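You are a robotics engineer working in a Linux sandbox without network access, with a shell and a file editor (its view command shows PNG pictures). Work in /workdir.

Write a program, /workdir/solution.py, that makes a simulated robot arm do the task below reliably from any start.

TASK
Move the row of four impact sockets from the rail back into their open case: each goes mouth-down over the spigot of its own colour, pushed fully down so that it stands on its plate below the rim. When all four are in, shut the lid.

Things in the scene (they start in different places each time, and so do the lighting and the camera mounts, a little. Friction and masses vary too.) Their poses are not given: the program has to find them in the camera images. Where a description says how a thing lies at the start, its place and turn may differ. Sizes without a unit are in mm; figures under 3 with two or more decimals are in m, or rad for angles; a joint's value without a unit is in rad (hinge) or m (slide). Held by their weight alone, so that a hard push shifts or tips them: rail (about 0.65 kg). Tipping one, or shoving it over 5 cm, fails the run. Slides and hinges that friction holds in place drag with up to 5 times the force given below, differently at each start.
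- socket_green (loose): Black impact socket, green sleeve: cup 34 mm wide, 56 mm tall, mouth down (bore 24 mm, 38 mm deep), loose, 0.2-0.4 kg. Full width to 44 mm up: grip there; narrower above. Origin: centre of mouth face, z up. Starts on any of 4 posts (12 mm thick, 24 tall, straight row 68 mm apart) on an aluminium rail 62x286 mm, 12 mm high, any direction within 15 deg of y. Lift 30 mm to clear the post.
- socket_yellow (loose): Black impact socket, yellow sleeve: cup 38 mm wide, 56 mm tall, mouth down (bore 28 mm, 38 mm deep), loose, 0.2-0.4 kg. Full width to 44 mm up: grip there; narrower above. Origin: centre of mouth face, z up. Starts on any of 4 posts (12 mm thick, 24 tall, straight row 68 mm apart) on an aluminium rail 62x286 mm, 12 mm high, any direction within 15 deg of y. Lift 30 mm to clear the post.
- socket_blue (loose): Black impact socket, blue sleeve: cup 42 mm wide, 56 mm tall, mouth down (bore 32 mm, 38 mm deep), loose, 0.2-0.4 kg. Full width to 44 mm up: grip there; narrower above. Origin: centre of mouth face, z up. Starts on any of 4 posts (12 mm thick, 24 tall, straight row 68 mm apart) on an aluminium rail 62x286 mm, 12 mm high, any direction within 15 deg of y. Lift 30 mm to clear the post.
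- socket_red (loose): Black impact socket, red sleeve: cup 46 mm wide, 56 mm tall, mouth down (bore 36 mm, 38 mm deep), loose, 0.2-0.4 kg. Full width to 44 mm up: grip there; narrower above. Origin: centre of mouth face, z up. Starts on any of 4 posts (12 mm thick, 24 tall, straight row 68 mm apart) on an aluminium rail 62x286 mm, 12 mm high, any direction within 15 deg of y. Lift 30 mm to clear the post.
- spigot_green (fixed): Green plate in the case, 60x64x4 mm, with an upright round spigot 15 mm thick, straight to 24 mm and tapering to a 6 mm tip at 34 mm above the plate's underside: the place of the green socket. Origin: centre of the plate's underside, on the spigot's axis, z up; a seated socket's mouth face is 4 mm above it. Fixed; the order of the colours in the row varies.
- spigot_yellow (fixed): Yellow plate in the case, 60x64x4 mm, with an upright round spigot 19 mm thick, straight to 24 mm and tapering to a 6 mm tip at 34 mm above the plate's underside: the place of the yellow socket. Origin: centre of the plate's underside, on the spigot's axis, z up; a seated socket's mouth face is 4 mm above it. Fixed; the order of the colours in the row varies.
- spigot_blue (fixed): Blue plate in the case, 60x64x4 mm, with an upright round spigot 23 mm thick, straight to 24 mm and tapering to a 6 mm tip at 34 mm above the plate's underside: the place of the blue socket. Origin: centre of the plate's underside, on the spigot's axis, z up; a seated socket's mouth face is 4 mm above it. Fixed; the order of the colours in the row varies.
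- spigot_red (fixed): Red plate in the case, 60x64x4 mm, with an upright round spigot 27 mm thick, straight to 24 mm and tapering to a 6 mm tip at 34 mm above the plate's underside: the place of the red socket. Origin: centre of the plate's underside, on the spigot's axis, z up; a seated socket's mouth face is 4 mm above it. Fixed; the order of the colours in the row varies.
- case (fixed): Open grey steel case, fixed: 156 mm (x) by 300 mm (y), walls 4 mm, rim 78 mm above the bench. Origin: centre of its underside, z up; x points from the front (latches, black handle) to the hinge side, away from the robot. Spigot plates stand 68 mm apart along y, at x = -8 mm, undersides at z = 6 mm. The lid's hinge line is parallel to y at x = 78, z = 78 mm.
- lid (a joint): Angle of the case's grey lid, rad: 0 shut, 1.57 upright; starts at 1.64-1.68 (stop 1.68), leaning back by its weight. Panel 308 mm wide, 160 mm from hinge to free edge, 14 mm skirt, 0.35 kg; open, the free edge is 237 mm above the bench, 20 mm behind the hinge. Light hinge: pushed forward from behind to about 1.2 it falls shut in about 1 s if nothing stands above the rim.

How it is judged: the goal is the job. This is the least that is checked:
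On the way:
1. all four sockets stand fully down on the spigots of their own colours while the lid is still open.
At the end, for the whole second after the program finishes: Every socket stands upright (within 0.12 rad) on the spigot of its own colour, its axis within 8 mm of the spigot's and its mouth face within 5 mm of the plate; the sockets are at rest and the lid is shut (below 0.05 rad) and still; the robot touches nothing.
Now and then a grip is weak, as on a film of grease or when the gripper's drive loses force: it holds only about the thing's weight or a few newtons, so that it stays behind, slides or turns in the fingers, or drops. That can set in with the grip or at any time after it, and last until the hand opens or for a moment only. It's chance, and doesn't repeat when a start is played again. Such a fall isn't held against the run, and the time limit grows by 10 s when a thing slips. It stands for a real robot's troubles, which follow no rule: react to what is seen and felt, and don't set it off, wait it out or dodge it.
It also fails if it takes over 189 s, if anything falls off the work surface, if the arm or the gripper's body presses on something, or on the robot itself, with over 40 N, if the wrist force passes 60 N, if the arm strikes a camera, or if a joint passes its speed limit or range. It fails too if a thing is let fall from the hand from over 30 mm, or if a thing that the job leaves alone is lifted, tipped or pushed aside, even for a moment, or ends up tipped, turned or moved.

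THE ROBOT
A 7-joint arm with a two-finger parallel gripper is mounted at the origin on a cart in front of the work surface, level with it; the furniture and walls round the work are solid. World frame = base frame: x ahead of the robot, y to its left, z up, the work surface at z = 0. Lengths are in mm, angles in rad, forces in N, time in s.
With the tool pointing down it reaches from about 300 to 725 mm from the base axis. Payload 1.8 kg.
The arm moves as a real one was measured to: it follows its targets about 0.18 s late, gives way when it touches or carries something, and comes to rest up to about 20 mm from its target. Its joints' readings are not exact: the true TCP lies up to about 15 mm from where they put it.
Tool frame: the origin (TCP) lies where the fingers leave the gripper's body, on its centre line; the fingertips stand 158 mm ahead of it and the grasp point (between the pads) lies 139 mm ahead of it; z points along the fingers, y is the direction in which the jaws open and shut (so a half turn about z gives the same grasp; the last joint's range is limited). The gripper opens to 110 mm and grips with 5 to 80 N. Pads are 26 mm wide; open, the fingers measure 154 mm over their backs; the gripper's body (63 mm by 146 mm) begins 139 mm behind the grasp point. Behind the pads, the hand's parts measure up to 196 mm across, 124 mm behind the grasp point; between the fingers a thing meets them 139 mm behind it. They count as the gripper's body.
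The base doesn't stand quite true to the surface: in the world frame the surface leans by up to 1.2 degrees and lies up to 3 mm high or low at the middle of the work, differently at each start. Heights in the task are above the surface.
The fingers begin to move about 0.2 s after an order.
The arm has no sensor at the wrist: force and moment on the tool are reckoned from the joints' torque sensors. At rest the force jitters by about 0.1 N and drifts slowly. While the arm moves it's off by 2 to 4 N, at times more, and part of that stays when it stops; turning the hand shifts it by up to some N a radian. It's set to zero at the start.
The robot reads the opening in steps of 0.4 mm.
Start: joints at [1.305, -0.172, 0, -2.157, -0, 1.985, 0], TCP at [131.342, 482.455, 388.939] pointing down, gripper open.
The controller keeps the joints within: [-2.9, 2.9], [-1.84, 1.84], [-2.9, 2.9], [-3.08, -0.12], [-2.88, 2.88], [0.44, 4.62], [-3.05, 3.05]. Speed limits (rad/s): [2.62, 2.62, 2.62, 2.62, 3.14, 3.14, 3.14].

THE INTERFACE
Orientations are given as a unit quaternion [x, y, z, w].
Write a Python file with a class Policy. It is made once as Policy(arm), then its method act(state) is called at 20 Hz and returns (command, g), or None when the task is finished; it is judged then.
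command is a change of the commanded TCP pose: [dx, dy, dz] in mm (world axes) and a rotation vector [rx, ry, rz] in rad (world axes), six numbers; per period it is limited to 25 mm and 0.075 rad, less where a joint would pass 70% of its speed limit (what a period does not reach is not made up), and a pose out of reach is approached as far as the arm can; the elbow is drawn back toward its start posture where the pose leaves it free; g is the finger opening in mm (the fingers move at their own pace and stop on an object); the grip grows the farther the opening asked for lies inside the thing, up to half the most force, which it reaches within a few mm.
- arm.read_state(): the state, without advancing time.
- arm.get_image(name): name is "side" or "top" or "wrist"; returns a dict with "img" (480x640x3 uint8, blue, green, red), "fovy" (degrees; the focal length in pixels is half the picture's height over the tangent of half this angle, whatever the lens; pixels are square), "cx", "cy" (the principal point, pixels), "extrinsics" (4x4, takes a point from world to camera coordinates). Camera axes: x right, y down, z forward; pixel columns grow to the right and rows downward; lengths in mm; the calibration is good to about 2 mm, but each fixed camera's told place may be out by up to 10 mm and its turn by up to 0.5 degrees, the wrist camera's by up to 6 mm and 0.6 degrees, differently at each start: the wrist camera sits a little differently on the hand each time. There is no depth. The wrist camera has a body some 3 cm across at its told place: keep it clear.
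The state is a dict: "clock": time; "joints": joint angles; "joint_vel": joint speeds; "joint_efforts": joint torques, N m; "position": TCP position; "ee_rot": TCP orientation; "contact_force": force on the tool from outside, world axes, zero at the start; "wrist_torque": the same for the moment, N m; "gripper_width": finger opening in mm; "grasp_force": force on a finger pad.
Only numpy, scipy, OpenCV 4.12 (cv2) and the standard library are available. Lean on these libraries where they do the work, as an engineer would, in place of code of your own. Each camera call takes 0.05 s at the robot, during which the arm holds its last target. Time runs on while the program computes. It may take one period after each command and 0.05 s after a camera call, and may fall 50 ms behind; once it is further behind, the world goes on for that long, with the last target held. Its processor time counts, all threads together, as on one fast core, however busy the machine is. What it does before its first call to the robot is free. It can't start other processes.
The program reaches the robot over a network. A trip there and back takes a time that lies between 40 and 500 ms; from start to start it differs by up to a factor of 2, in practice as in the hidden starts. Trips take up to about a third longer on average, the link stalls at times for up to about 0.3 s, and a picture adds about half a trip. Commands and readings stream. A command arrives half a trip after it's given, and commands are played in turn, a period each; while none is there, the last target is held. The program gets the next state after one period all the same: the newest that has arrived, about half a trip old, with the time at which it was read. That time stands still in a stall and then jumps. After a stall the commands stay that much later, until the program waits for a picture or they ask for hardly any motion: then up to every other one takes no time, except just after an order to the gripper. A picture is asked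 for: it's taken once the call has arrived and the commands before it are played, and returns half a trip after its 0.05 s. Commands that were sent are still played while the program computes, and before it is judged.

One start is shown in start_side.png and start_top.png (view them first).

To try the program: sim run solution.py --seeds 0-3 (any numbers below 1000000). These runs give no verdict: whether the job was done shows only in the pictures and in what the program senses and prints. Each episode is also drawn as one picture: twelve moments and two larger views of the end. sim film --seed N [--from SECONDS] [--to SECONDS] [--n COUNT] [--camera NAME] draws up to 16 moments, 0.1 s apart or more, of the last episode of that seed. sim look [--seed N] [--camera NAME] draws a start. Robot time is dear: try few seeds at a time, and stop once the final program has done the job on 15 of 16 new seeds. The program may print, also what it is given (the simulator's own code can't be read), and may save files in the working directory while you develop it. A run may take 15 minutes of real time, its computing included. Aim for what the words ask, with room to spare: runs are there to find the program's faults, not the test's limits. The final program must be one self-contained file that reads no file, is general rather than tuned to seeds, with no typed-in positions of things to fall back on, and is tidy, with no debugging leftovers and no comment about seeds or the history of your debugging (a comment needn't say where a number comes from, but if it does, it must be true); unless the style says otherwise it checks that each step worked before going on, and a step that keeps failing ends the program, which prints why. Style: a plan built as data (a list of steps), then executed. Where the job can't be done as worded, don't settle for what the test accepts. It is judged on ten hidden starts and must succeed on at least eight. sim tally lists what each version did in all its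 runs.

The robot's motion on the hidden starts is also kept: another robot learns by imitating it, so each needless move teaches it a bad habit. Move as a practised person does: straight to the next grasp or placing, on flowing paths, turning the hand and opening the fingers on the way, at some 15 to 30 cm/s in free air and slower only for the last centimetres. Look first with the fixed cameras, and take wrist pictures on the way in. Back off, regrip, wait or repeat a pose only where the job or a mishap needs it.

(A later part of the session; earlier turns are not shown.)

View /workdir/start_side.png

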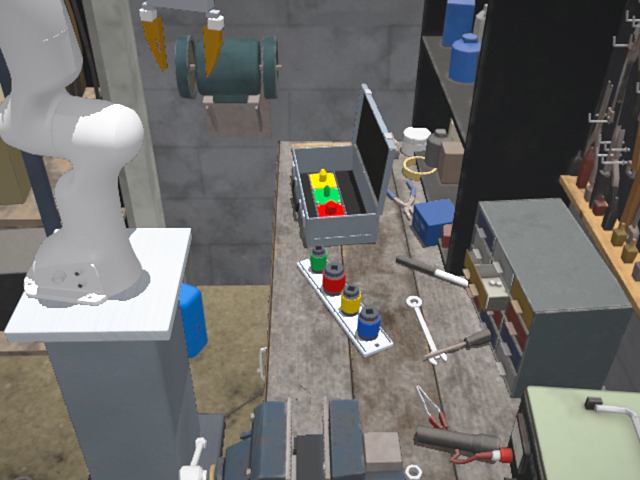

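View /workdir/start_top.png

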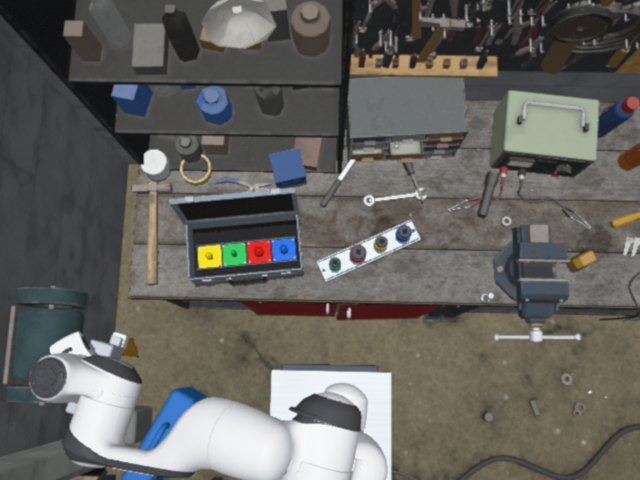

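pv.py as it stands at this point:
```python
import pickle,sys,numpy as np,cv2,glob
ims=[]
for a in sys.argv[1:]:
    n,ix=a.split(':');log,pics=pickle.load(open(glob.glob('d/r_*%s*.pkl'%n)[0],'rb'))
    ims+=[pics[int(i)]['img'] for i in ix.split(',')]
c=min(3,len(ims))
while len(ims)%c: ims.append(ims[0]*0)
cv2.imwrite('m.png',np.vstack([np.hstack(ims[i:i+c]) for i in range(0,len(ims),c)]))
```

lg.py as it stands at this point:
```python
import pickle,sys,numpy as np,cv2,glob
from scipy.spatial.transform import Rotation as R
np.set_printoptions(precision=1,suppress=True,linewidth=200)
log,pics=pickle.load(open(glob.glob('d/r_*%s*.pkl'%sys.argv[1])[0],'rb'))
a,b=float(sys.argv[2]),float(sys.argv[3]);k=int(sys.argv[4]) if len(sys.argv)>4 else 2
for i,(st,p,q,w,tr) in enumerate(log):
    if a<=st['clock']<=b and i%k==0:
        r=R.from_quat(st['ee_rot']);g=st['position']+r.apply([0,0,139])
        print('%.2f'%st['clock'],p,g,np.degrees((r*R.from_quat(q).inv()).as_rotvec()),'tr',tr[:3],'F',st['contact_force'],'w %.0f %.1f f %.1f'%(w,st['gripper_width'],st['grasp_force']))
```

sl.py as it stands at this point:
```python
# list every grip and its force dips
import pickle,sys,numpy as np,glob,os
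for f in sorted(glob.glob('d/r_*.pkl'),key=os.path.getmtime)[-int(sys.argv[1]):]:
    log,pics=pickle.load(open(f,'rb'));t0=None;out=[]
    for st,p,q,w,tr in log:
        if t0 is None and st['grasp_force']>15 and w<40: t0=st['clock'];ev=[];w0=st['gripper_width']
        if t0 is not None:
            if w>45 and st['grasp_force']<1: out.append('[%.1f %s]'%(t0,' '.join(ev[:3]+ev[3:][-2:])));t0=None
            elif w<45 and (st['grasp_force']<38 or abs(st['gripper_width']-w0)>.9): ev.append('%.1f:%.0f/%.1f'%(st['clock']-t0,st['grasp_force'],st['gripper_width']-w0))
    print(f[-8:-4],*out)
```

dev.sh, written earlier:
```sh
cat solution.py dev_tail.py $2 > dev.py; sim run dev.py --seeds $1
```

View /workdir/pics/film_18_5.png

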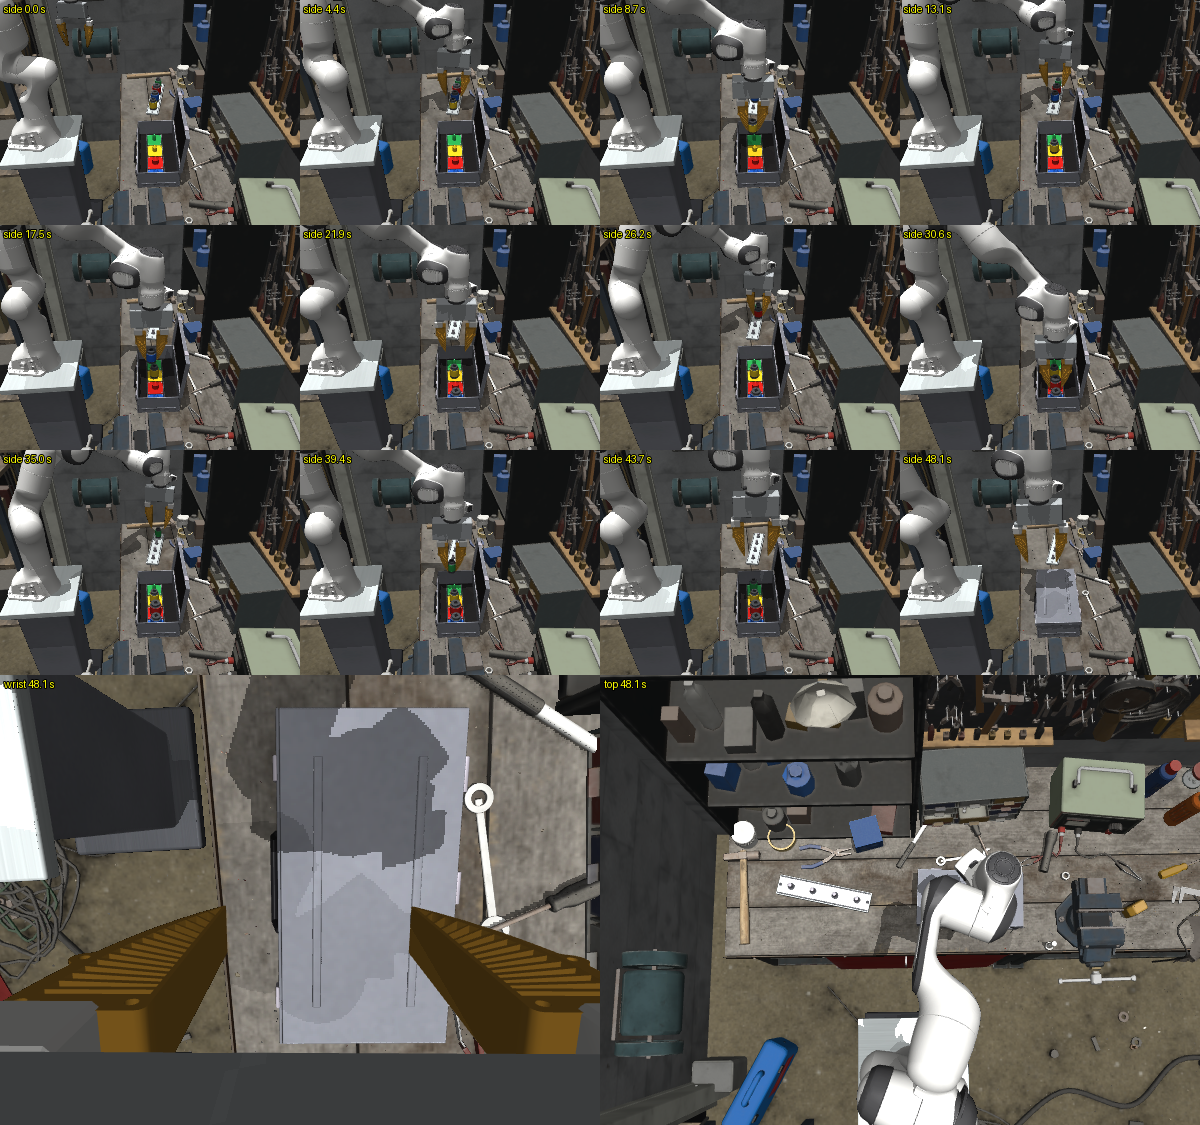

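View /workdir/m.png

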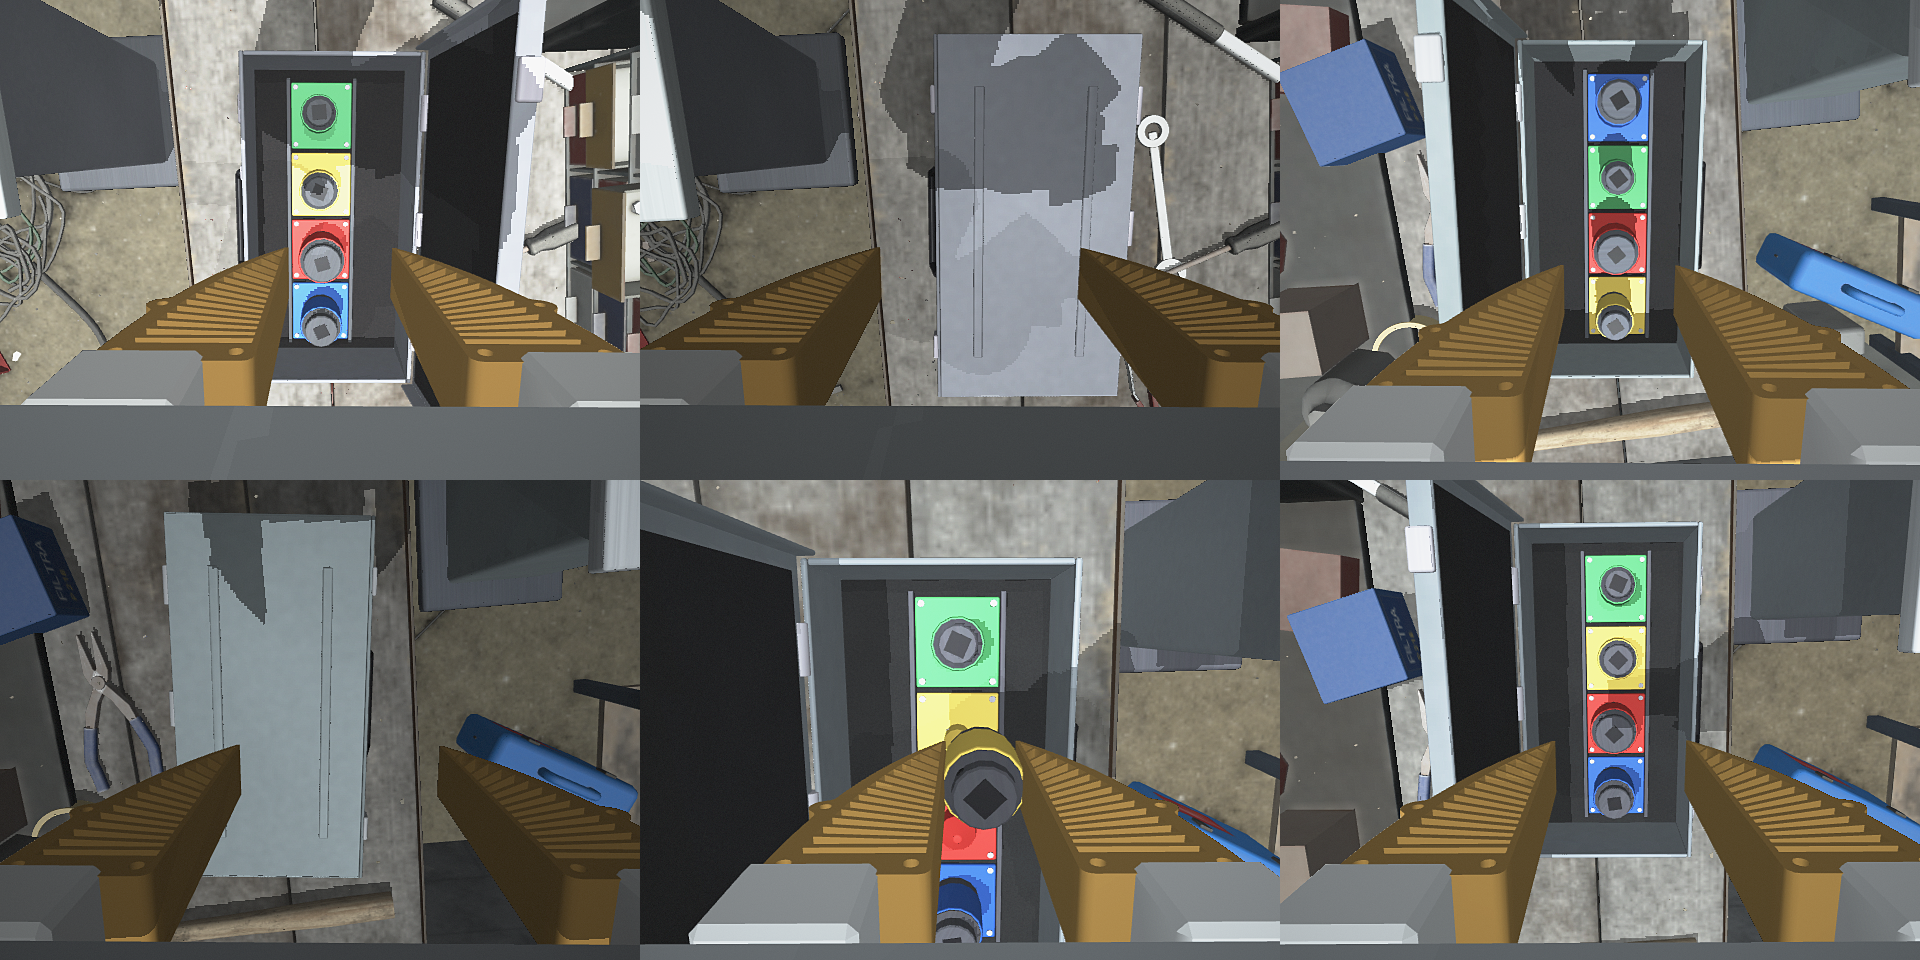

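```bash
cd /workdir; cat > drop_tail.py <<'E'

import random
Dev=Policy
class Policy(Dev):
    """development only: lets go of a socket in mid-carry"""
    def __init__(s,arm):
        super().__init__(arm); s.rng=random.Random(time.time_ns()); s.k=s.rng.choice(DROP_WHICH); s.n=0; s.armed=False; s.count=None; s.frac=s.rng.uniform(*DROP_FRAC)
    def place(s,colour):
        s.n+=1
        if s.n==s.k: s.armed=True; s.c=colour; s.y0=s.hand.goal.p[1]; s.y1=s.seat(colour).p[1]
        yield from super().place(colour)
    def act(s,st):
        o=super().act(st)
        if o and s.armed and (s.hand.goal.p[1]-s.y0)/(s.y1-s.y0)>s.frac:
            s.armed=False; s.count=5; print('FORCED DROP',s.c,'%.2f'%s.frac,s.case.inv().apply(s.hand.goal.p))
        if o and s.count:
            s.count-=1; return o[0],2*RADIUS[s.c]+1
        return o
DROP_WHICH=[1,1,2]; DROP_FRAC=(0.02,0.9)
E
sh dev.sh 10-21 drop_tail.py | grep -E "seed|FORCED|pkl|slip|stay|peaks|fail"|grep -v drawn
```

```text
seed 10: ran (22.87 s)
  peaks (forces smoothed over 0.04 s; joint_speed as a share of its limit): {'wrist_N': 10.31, 'joint_speed': 0.39}
    FORCED DROP yellow 0.42 [  -4.2 -242.2  143. ]
    18.1 s, place yellow: the socket slipped out
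    /workdir/d/r_5551649270.pkl
seed 11: ran (13.22 s)
  peaks (forces smoothed over 0.04 s; joint_speed as a share of its limit): {'wrist_N': 3.96, 'joint_speed': 0.23}
    FORCED DROP yellow 0.40 [  -8.  -100.3  143. ]
    8.7 s, place yellow: the socket slipped out
    /workdir/d/r_5540244406.pkl
seed 12: ran (48.17 s)
  peaks (forces smoothed over 0.04 s; joint_speed as a share of its limit): {'wrist_N': 24.09, 'joint_speed': 0.26}
    FORCED DROP red 0.85 [ -8.  136.9 143. ]
    /workdir/d/r_5589000495.pkl
seed 13: ran (11.77 s)
  peaks (forces smoothed over 0.04 s; joint_speed as a share of its limit): {'wrist_N': 5.11, 'joint_speed': 0.23}
    FORCED DROP red 0.28 [-32.6 266.  143. ]
    7.2 s, place red: the socket slipped out
    /workdir/d/r_5537388111.pkl
seed 14: ran (20.77 s)
  peaks (forces smoothed over 0.04 s; joint_speed as a share of its limit): {'wrist_N': 5.74, 'joint_speed': 0.28}
    FORCED DROP red 0.12 [ 36.2 329.8 142.3]
    16.4 s, place red: the socket slipped out
    /workdir/d/r_5573408704.pkl
seed 15: ran (45.95 s)
  peaks (forces smoothed over 0.04 s; joint_speed as a share of its limit): {'wrist_N': 10.45, 'joint_speed': 0.29}
    FORCED DROP blue 0.67 [  -6.1 -167.6  143. ]
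    /workdir/d/r_5622195284.pkl
seed 16: ran (47.78 s)
  peaks (forces smoothed over 0.04 s; joint_speed as a share of its limit): {'wrist_N': 5.83, 'joint_speed': 0.32}
    FORCED DROP red 0.85 [ -8.   16.7 143. ]
    /workdir/d/r_5629839490.pkl
seed 17: ran (52.06 s)
  peaks (forces smoothed over 0.04 s; joint_speed as a share of its limit): {'wrist_N': 7.85, 'joint_speed': 0.22}
    7.6 s, place red: the socket stayed
    FORCED DROP red 0.84 [ -8.   47.3 143. ]
    /workdir/d/r_5683259902.pkl
seed 18: ran (45.12 s)
  peaks (forces smoothed over 0.04 s; joint_speed as a share of its limit): {'wrist_N': 9.51, 'joint_speed': 0.24}
    FORCED DROP red 0.76 [ -8.   77.4 143. ]
    /workdir/d/r_5661399547.pkl
seed 19: ran (11.62 s)
  peaks (forces smoothed over 0.04 s; joint_speed as a share of its limit): {'wrist_N': 32.36, 'joint_speed': 0.29}
    FORCED DROP yellow 0.04 [ 24.2 240.5 135.1]
    7.3 s, place yellow: the socket slipped out
    /workdir/d/r_5641251053.pkl
seed 20: ran (20.3 s)
  peaks (forces smoothed over 0.04 s; joint_speed as a share of its limit): {'wrist_N': 4.98, 'joint_speed': 0.29}
    FORCED DROP blue 0.27 [-10.2 179.7 143.1]
    16.0 s, place blue: the socket slipped out
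    /workdir/d/r_5662419947.pkl
seed 21: ran (12.72 s)
  peaks (forces smoothed over 0.04 s; joint_speed as a share of its limit): {'wrist_N': 4.28, 'joint_speed': 0.26}
    FORCED DROP blue 0.34 [  -6.3 -194.2  143. ]
    8.2 s, place blue: the socket slipped out
    /workdir/d/r_5659631060.pkl
```

```bash
cd /workdir; python3 pv.py 9270:-3 4406:-3 8111:-3 8704:-3 1053:-3 9947:-3 1060:-3 0495:-2 5284:-2 9490:-2 9902:-2 9547:-2; python3 lg.py 1053 5.5 8 2; python3 sl.py 12
```

View /workdir/m.png

```text
5.51 [519.1  94.6  50. ] [520.5  95.8  46.2] [ 0.3  0.2 -0.2] tr [3.4 2.6 2.5] F [-0.3  0.9  2.4] w 24 35.5 f 39.9
5.60 [519.1  94.6  60.3] [520.5  95.8  46.2] [ 0.4  0.2 -0.2] tr [3.4 2.6 2.5] F [-0.   0.8  2.2] w 24 35.5 f 39.9
5.71 [519.1  94.6  76.3] [520.5  95.8  46.2] [ 0.5  0.2 -0.3] tr [3.4 2.6 2.5] F [0.1 0.3 1.1] w 24 35.5 f 39.9
5.80 [519.1  94.6  96.1] [520.5  95.8  46.3] [ 0.6  0.2 -0.3] tr [3.4 2.6 2.5] F [ 0.5  0.1 -1.4] w 24 35.5 f 39.9
5.89 [518.4  93.5 115.9] [520.7  96.3  46.7] [ 0.7  0.2 -0.3] tr [3.4 2.6 2.5] F [-0.4  0.8 -4.5] w 24 35.5 f 39.9
6.01 [514.7  87.5 131.2] [522.2  97.5  50.8] [ 0.7 -0.2  0.3] tr [3.4 2.6 2.5] F [-0.6 -0.3 -7.6] w 24 35.5 f 39.9
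6.11 [506.8  74.9 140.6] [522.9  98.5  61.4] [ 0.8 -0.2  1.2] tr [3.4 2.6 2.5] F [ 1.4  2.1 -5.7] w 24 35.5 f 39.9
6.21 [495.1  55.9 144.2] [523.1  99.   79.2] [ 0.9 -0.   2.2] tr [3.4 2.6 2.5] F [-0.2  1.2 -5.5] w 24 35.5 f 39.9
6.31 [483.2  32.6 144.5] [523.9  98.  100.9] [ 1.1 -0.2  3. ] tr [1.7 1.2 2.5] F [ 1.6  2.  -3.1] w 24 35.5 f 39.9
6.38 [474.4   7.9 144.5] [523.1  94.3 116. ] [ 1.3 -0.5  3.3] tr [0.6 1.1 2.5] F [ 2.   2.5 -3. ] w 24 35.5 f 39.9
6.52 [468.8 -18.  144.5] [518.2  78.5 135.6] [ 1.2 -0.7  2.6] tr [-0.2  3.   2.3] F [-1.2  2.7 -0.9] w 24 38.6 f 0.5
6.58 [465.6 -44.7 144.5] [514.4  67.2 140.2] [ 1.1 -0.9  2. ] tr [-0.7  4.7  2.6] F [-0.2  2.8 -1. ] w 24 38.9 f 0.1
6.70 [462.8 -71.6 144.5] [501.4  35.8 143.8] [ 0.5 -0.9  0.3] tr [-1.3  5.5  2.8] F [ 0.   3.3 -1.9] w 24 34.0 f 0.0
6.82 [461.4 -85.  144.5] [487.6   4.2 143.5] [ 0.2 -0.6 -0.6] tr [-1.7  5.5  2.9] F [ 0.5  2.1 -0.9] w 100 24.9 f 0.0
6.91 [461.4 -85.  144.5] [479.3 -19.7 143. ] [ 0.1 -0.4 -0.8] tr [-1.7  5.5  2.9] F [ 0.9  2.7 -1.9] w 100 24.2 f 0.0
7.00 [461.4 -85.  144.5] [473.7 -42.8 143.1] [ 0.2 -0.4 -0.8] tr [-1.7  5.5  2.9] F [ 0.9  0.8 -2.5] w 100 24.2 f 0.0
7.09 [461.4 -85.  144.5] [469.8 -65.4 143.3] [ 0.3 -0.3 -0.7] tr [-1.7  5.5  2.9] F [-1.  -1.  -1.3] w 100 23.8 f 0.0
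7.21 [461.4 -85.  144.5] [467.  -82.9 143.3] [ 0.3 -0.3 -0.8] tr [-1.7  5.5  2.9] F [-0.4 -0.3 -0.6] w 100 31.0 f 0.0
7.29 [461.4 -85.  144.9] [466.4 -85.4 143.3] [ 0.3 -0.3 -0.9] tr [-2.7  5.6  3.1] F [ 0.5  0.1 -0.8] w 100 59.7 f 0.0
7.67 [461.4 -85.  148.3] [452.4 -79.9 148.9] [ 0.6  1.1 -0.4] tr [-0.5  4.9  1.5] F [-6.5 -1.8  2.4] w 100 99.8 f 3.5
7.78 [461.4 -85.  156.3] [452.4 -80.  148.9] [ 0.6  1.1 -0.4] tr [0.8 3.3 0.4] F [-6.5 -1.8  1.9] w 100 99.8 f 3.4
7.86 [461.4 -85.  168.9] [452.4 -80.  148.9] [ 0.6  1.1 -0.4] tr [ 1.7  2.3 -0.3] F [-6.2 -1.9  1.6] w 100 99.8 f 3.3
7.97 [461.4 -85.  184.5] [452.4 -80.1 149. ] [ 0.5  1.  -0.4] tr [ 2.5  1.6 -0.3] F [-6.  -1.7 -0.6] w 100 99.8 f 2.7
8111 [5.0 1.4:10/1.1 1.4:1/2.6 1.5:0/3.0 1.6:0/3.4 1.6:0/0.4]
4406 [6.2 1.7:0/3.4 1.7:0/3.8 1.7:0/4.2 1.8:0/3.8 1.9:0/-5.7]
9270 [6.6 ] [15.6 1.7:2/2.3 1.8:0/3.4 1.8:0/4.2 1.9:0/3.8 2.0:0/-4.9]
8704 [4.9 0.1:39/-1.5 0.2:38/-1.5 0.2:38/-1.5 4.5:38/-1.5 4.5:38/-1.5] [14.3 1.2:1/3.8 1.2:0/4.9 1.3:0/5.3 1.4:0/4.9 1.4:0/-2.3]
0495 [5.3 2.4:0/-10.2 2.4:0/-11.0 2.5:0/-11.3 4.4:0/-11.3 4.4:0/-11.3] [14.3 ] [24.5 ] [35.3 ]
5284 [6.0 ] [15.2 1.8:2/2.6 1.8:0/3.4 1.9:0/3.4 4.2:0/-11.3 4.3:0/-11.3] [23.9 ] [33.7 ]
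9490 [5.3 0.0:16/0.0 2.9:25/-1.5 3.0:40/-2.3 4.3:40/-2.3 4.4:40/-2.3] [14.3 3.0:0/-9.5 3.0:0/-9.8 3.1:0/-9.8 5.0:0/-9.8 5.1:0/-9.8] [24.6 ] [34.9 ]
1053 [5.4 1.1:3/2.3 1.2:0/3.0 1.2:0/3.4 1.3:0/-1.5 1.4:0/-7.9]
1060 [6.0 1.4:1/2.6 1.4:0/3.0 1.4:0/3.0 1.6:0/-4.2 1.7:0/-7.9]
9547 [5.5 1.8:3/1.9 2.2:0/-11.0 2.3:0/-11.0 4.1:1/-11.0 4.1:1/-11.0] [14.0 0.0:17/0.0] [22.7 ] [33.2 ]
9947 [5.3 ] [13.6 1.5:3/2.3 1.6:0/3.4 1.6:0/3.8 1.8:0/1.1 1.8:0/-4.9]
9902 [6.1 0.2:31/-1.1 0.2:21/-0.4 0.2:18/0.0 0.9:18/-2.6 1.0:1/-7.6] [10.9 2.3:13/1.1 2.4:0/3.8 2.4:0/4.5 4.8:0/-9.8 4.9:0/-9.8] [20.8 ] [30.3 0.0:36/0.0] [40.2 ]
```

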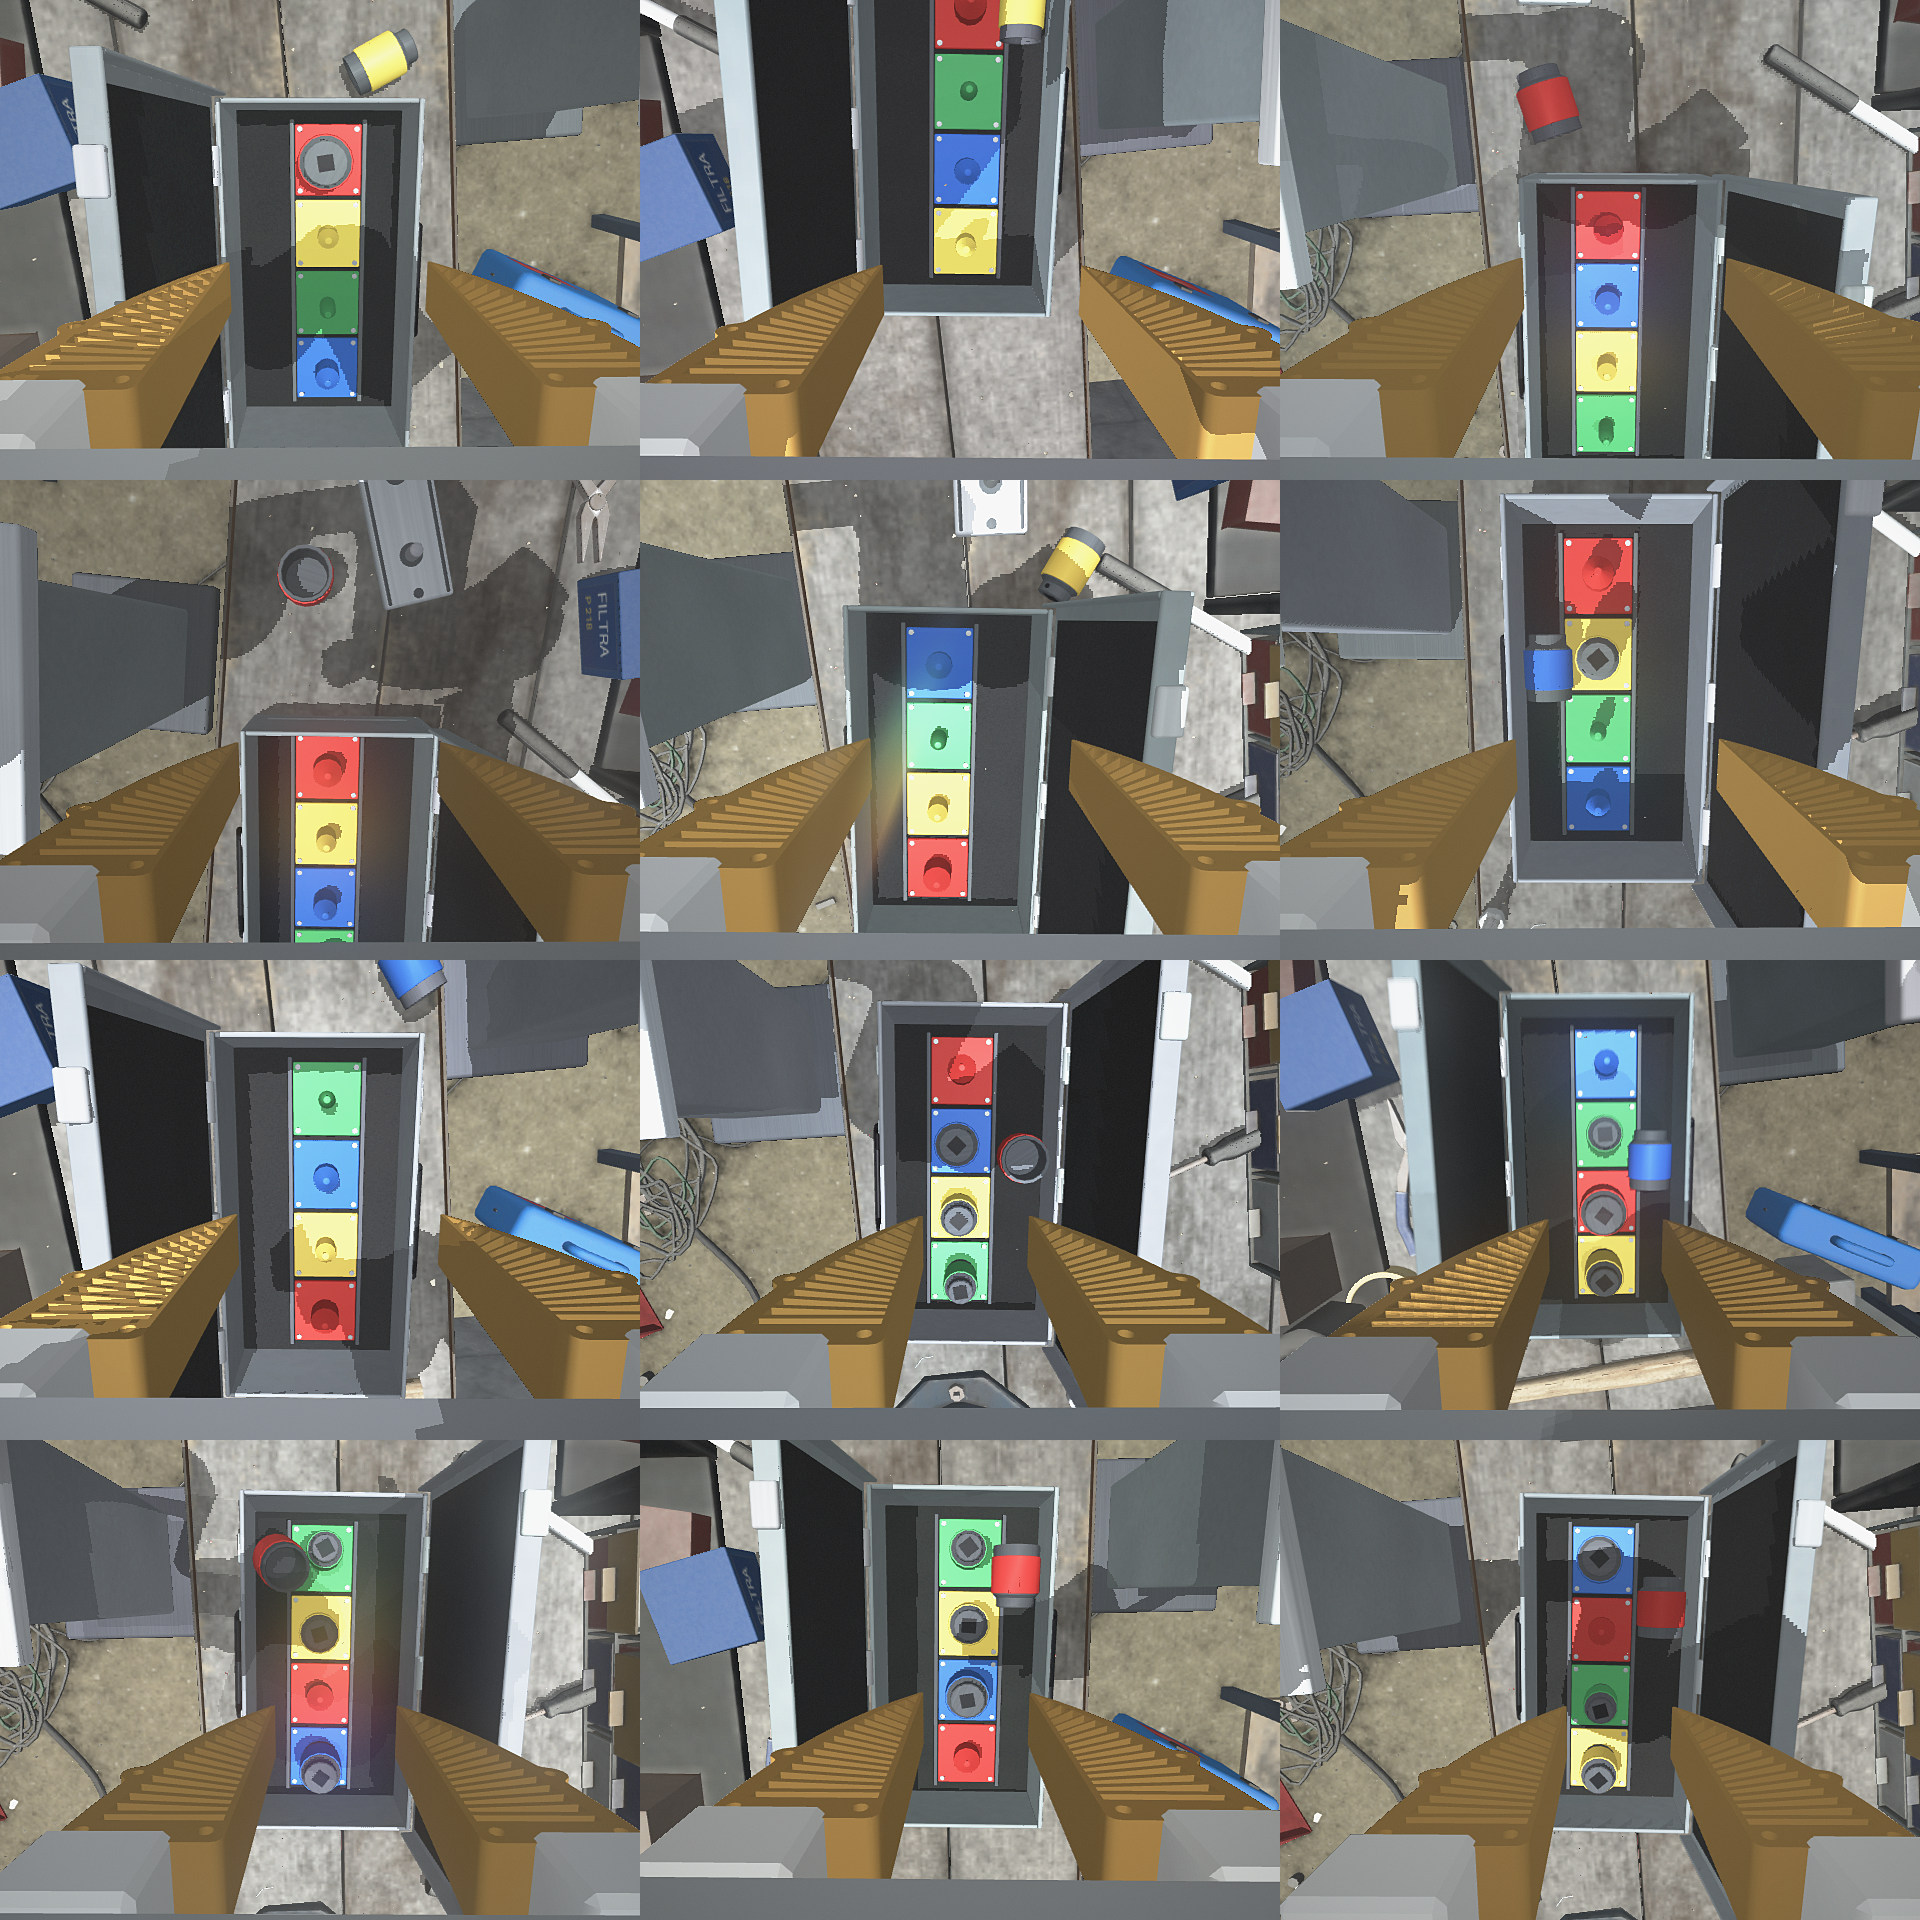

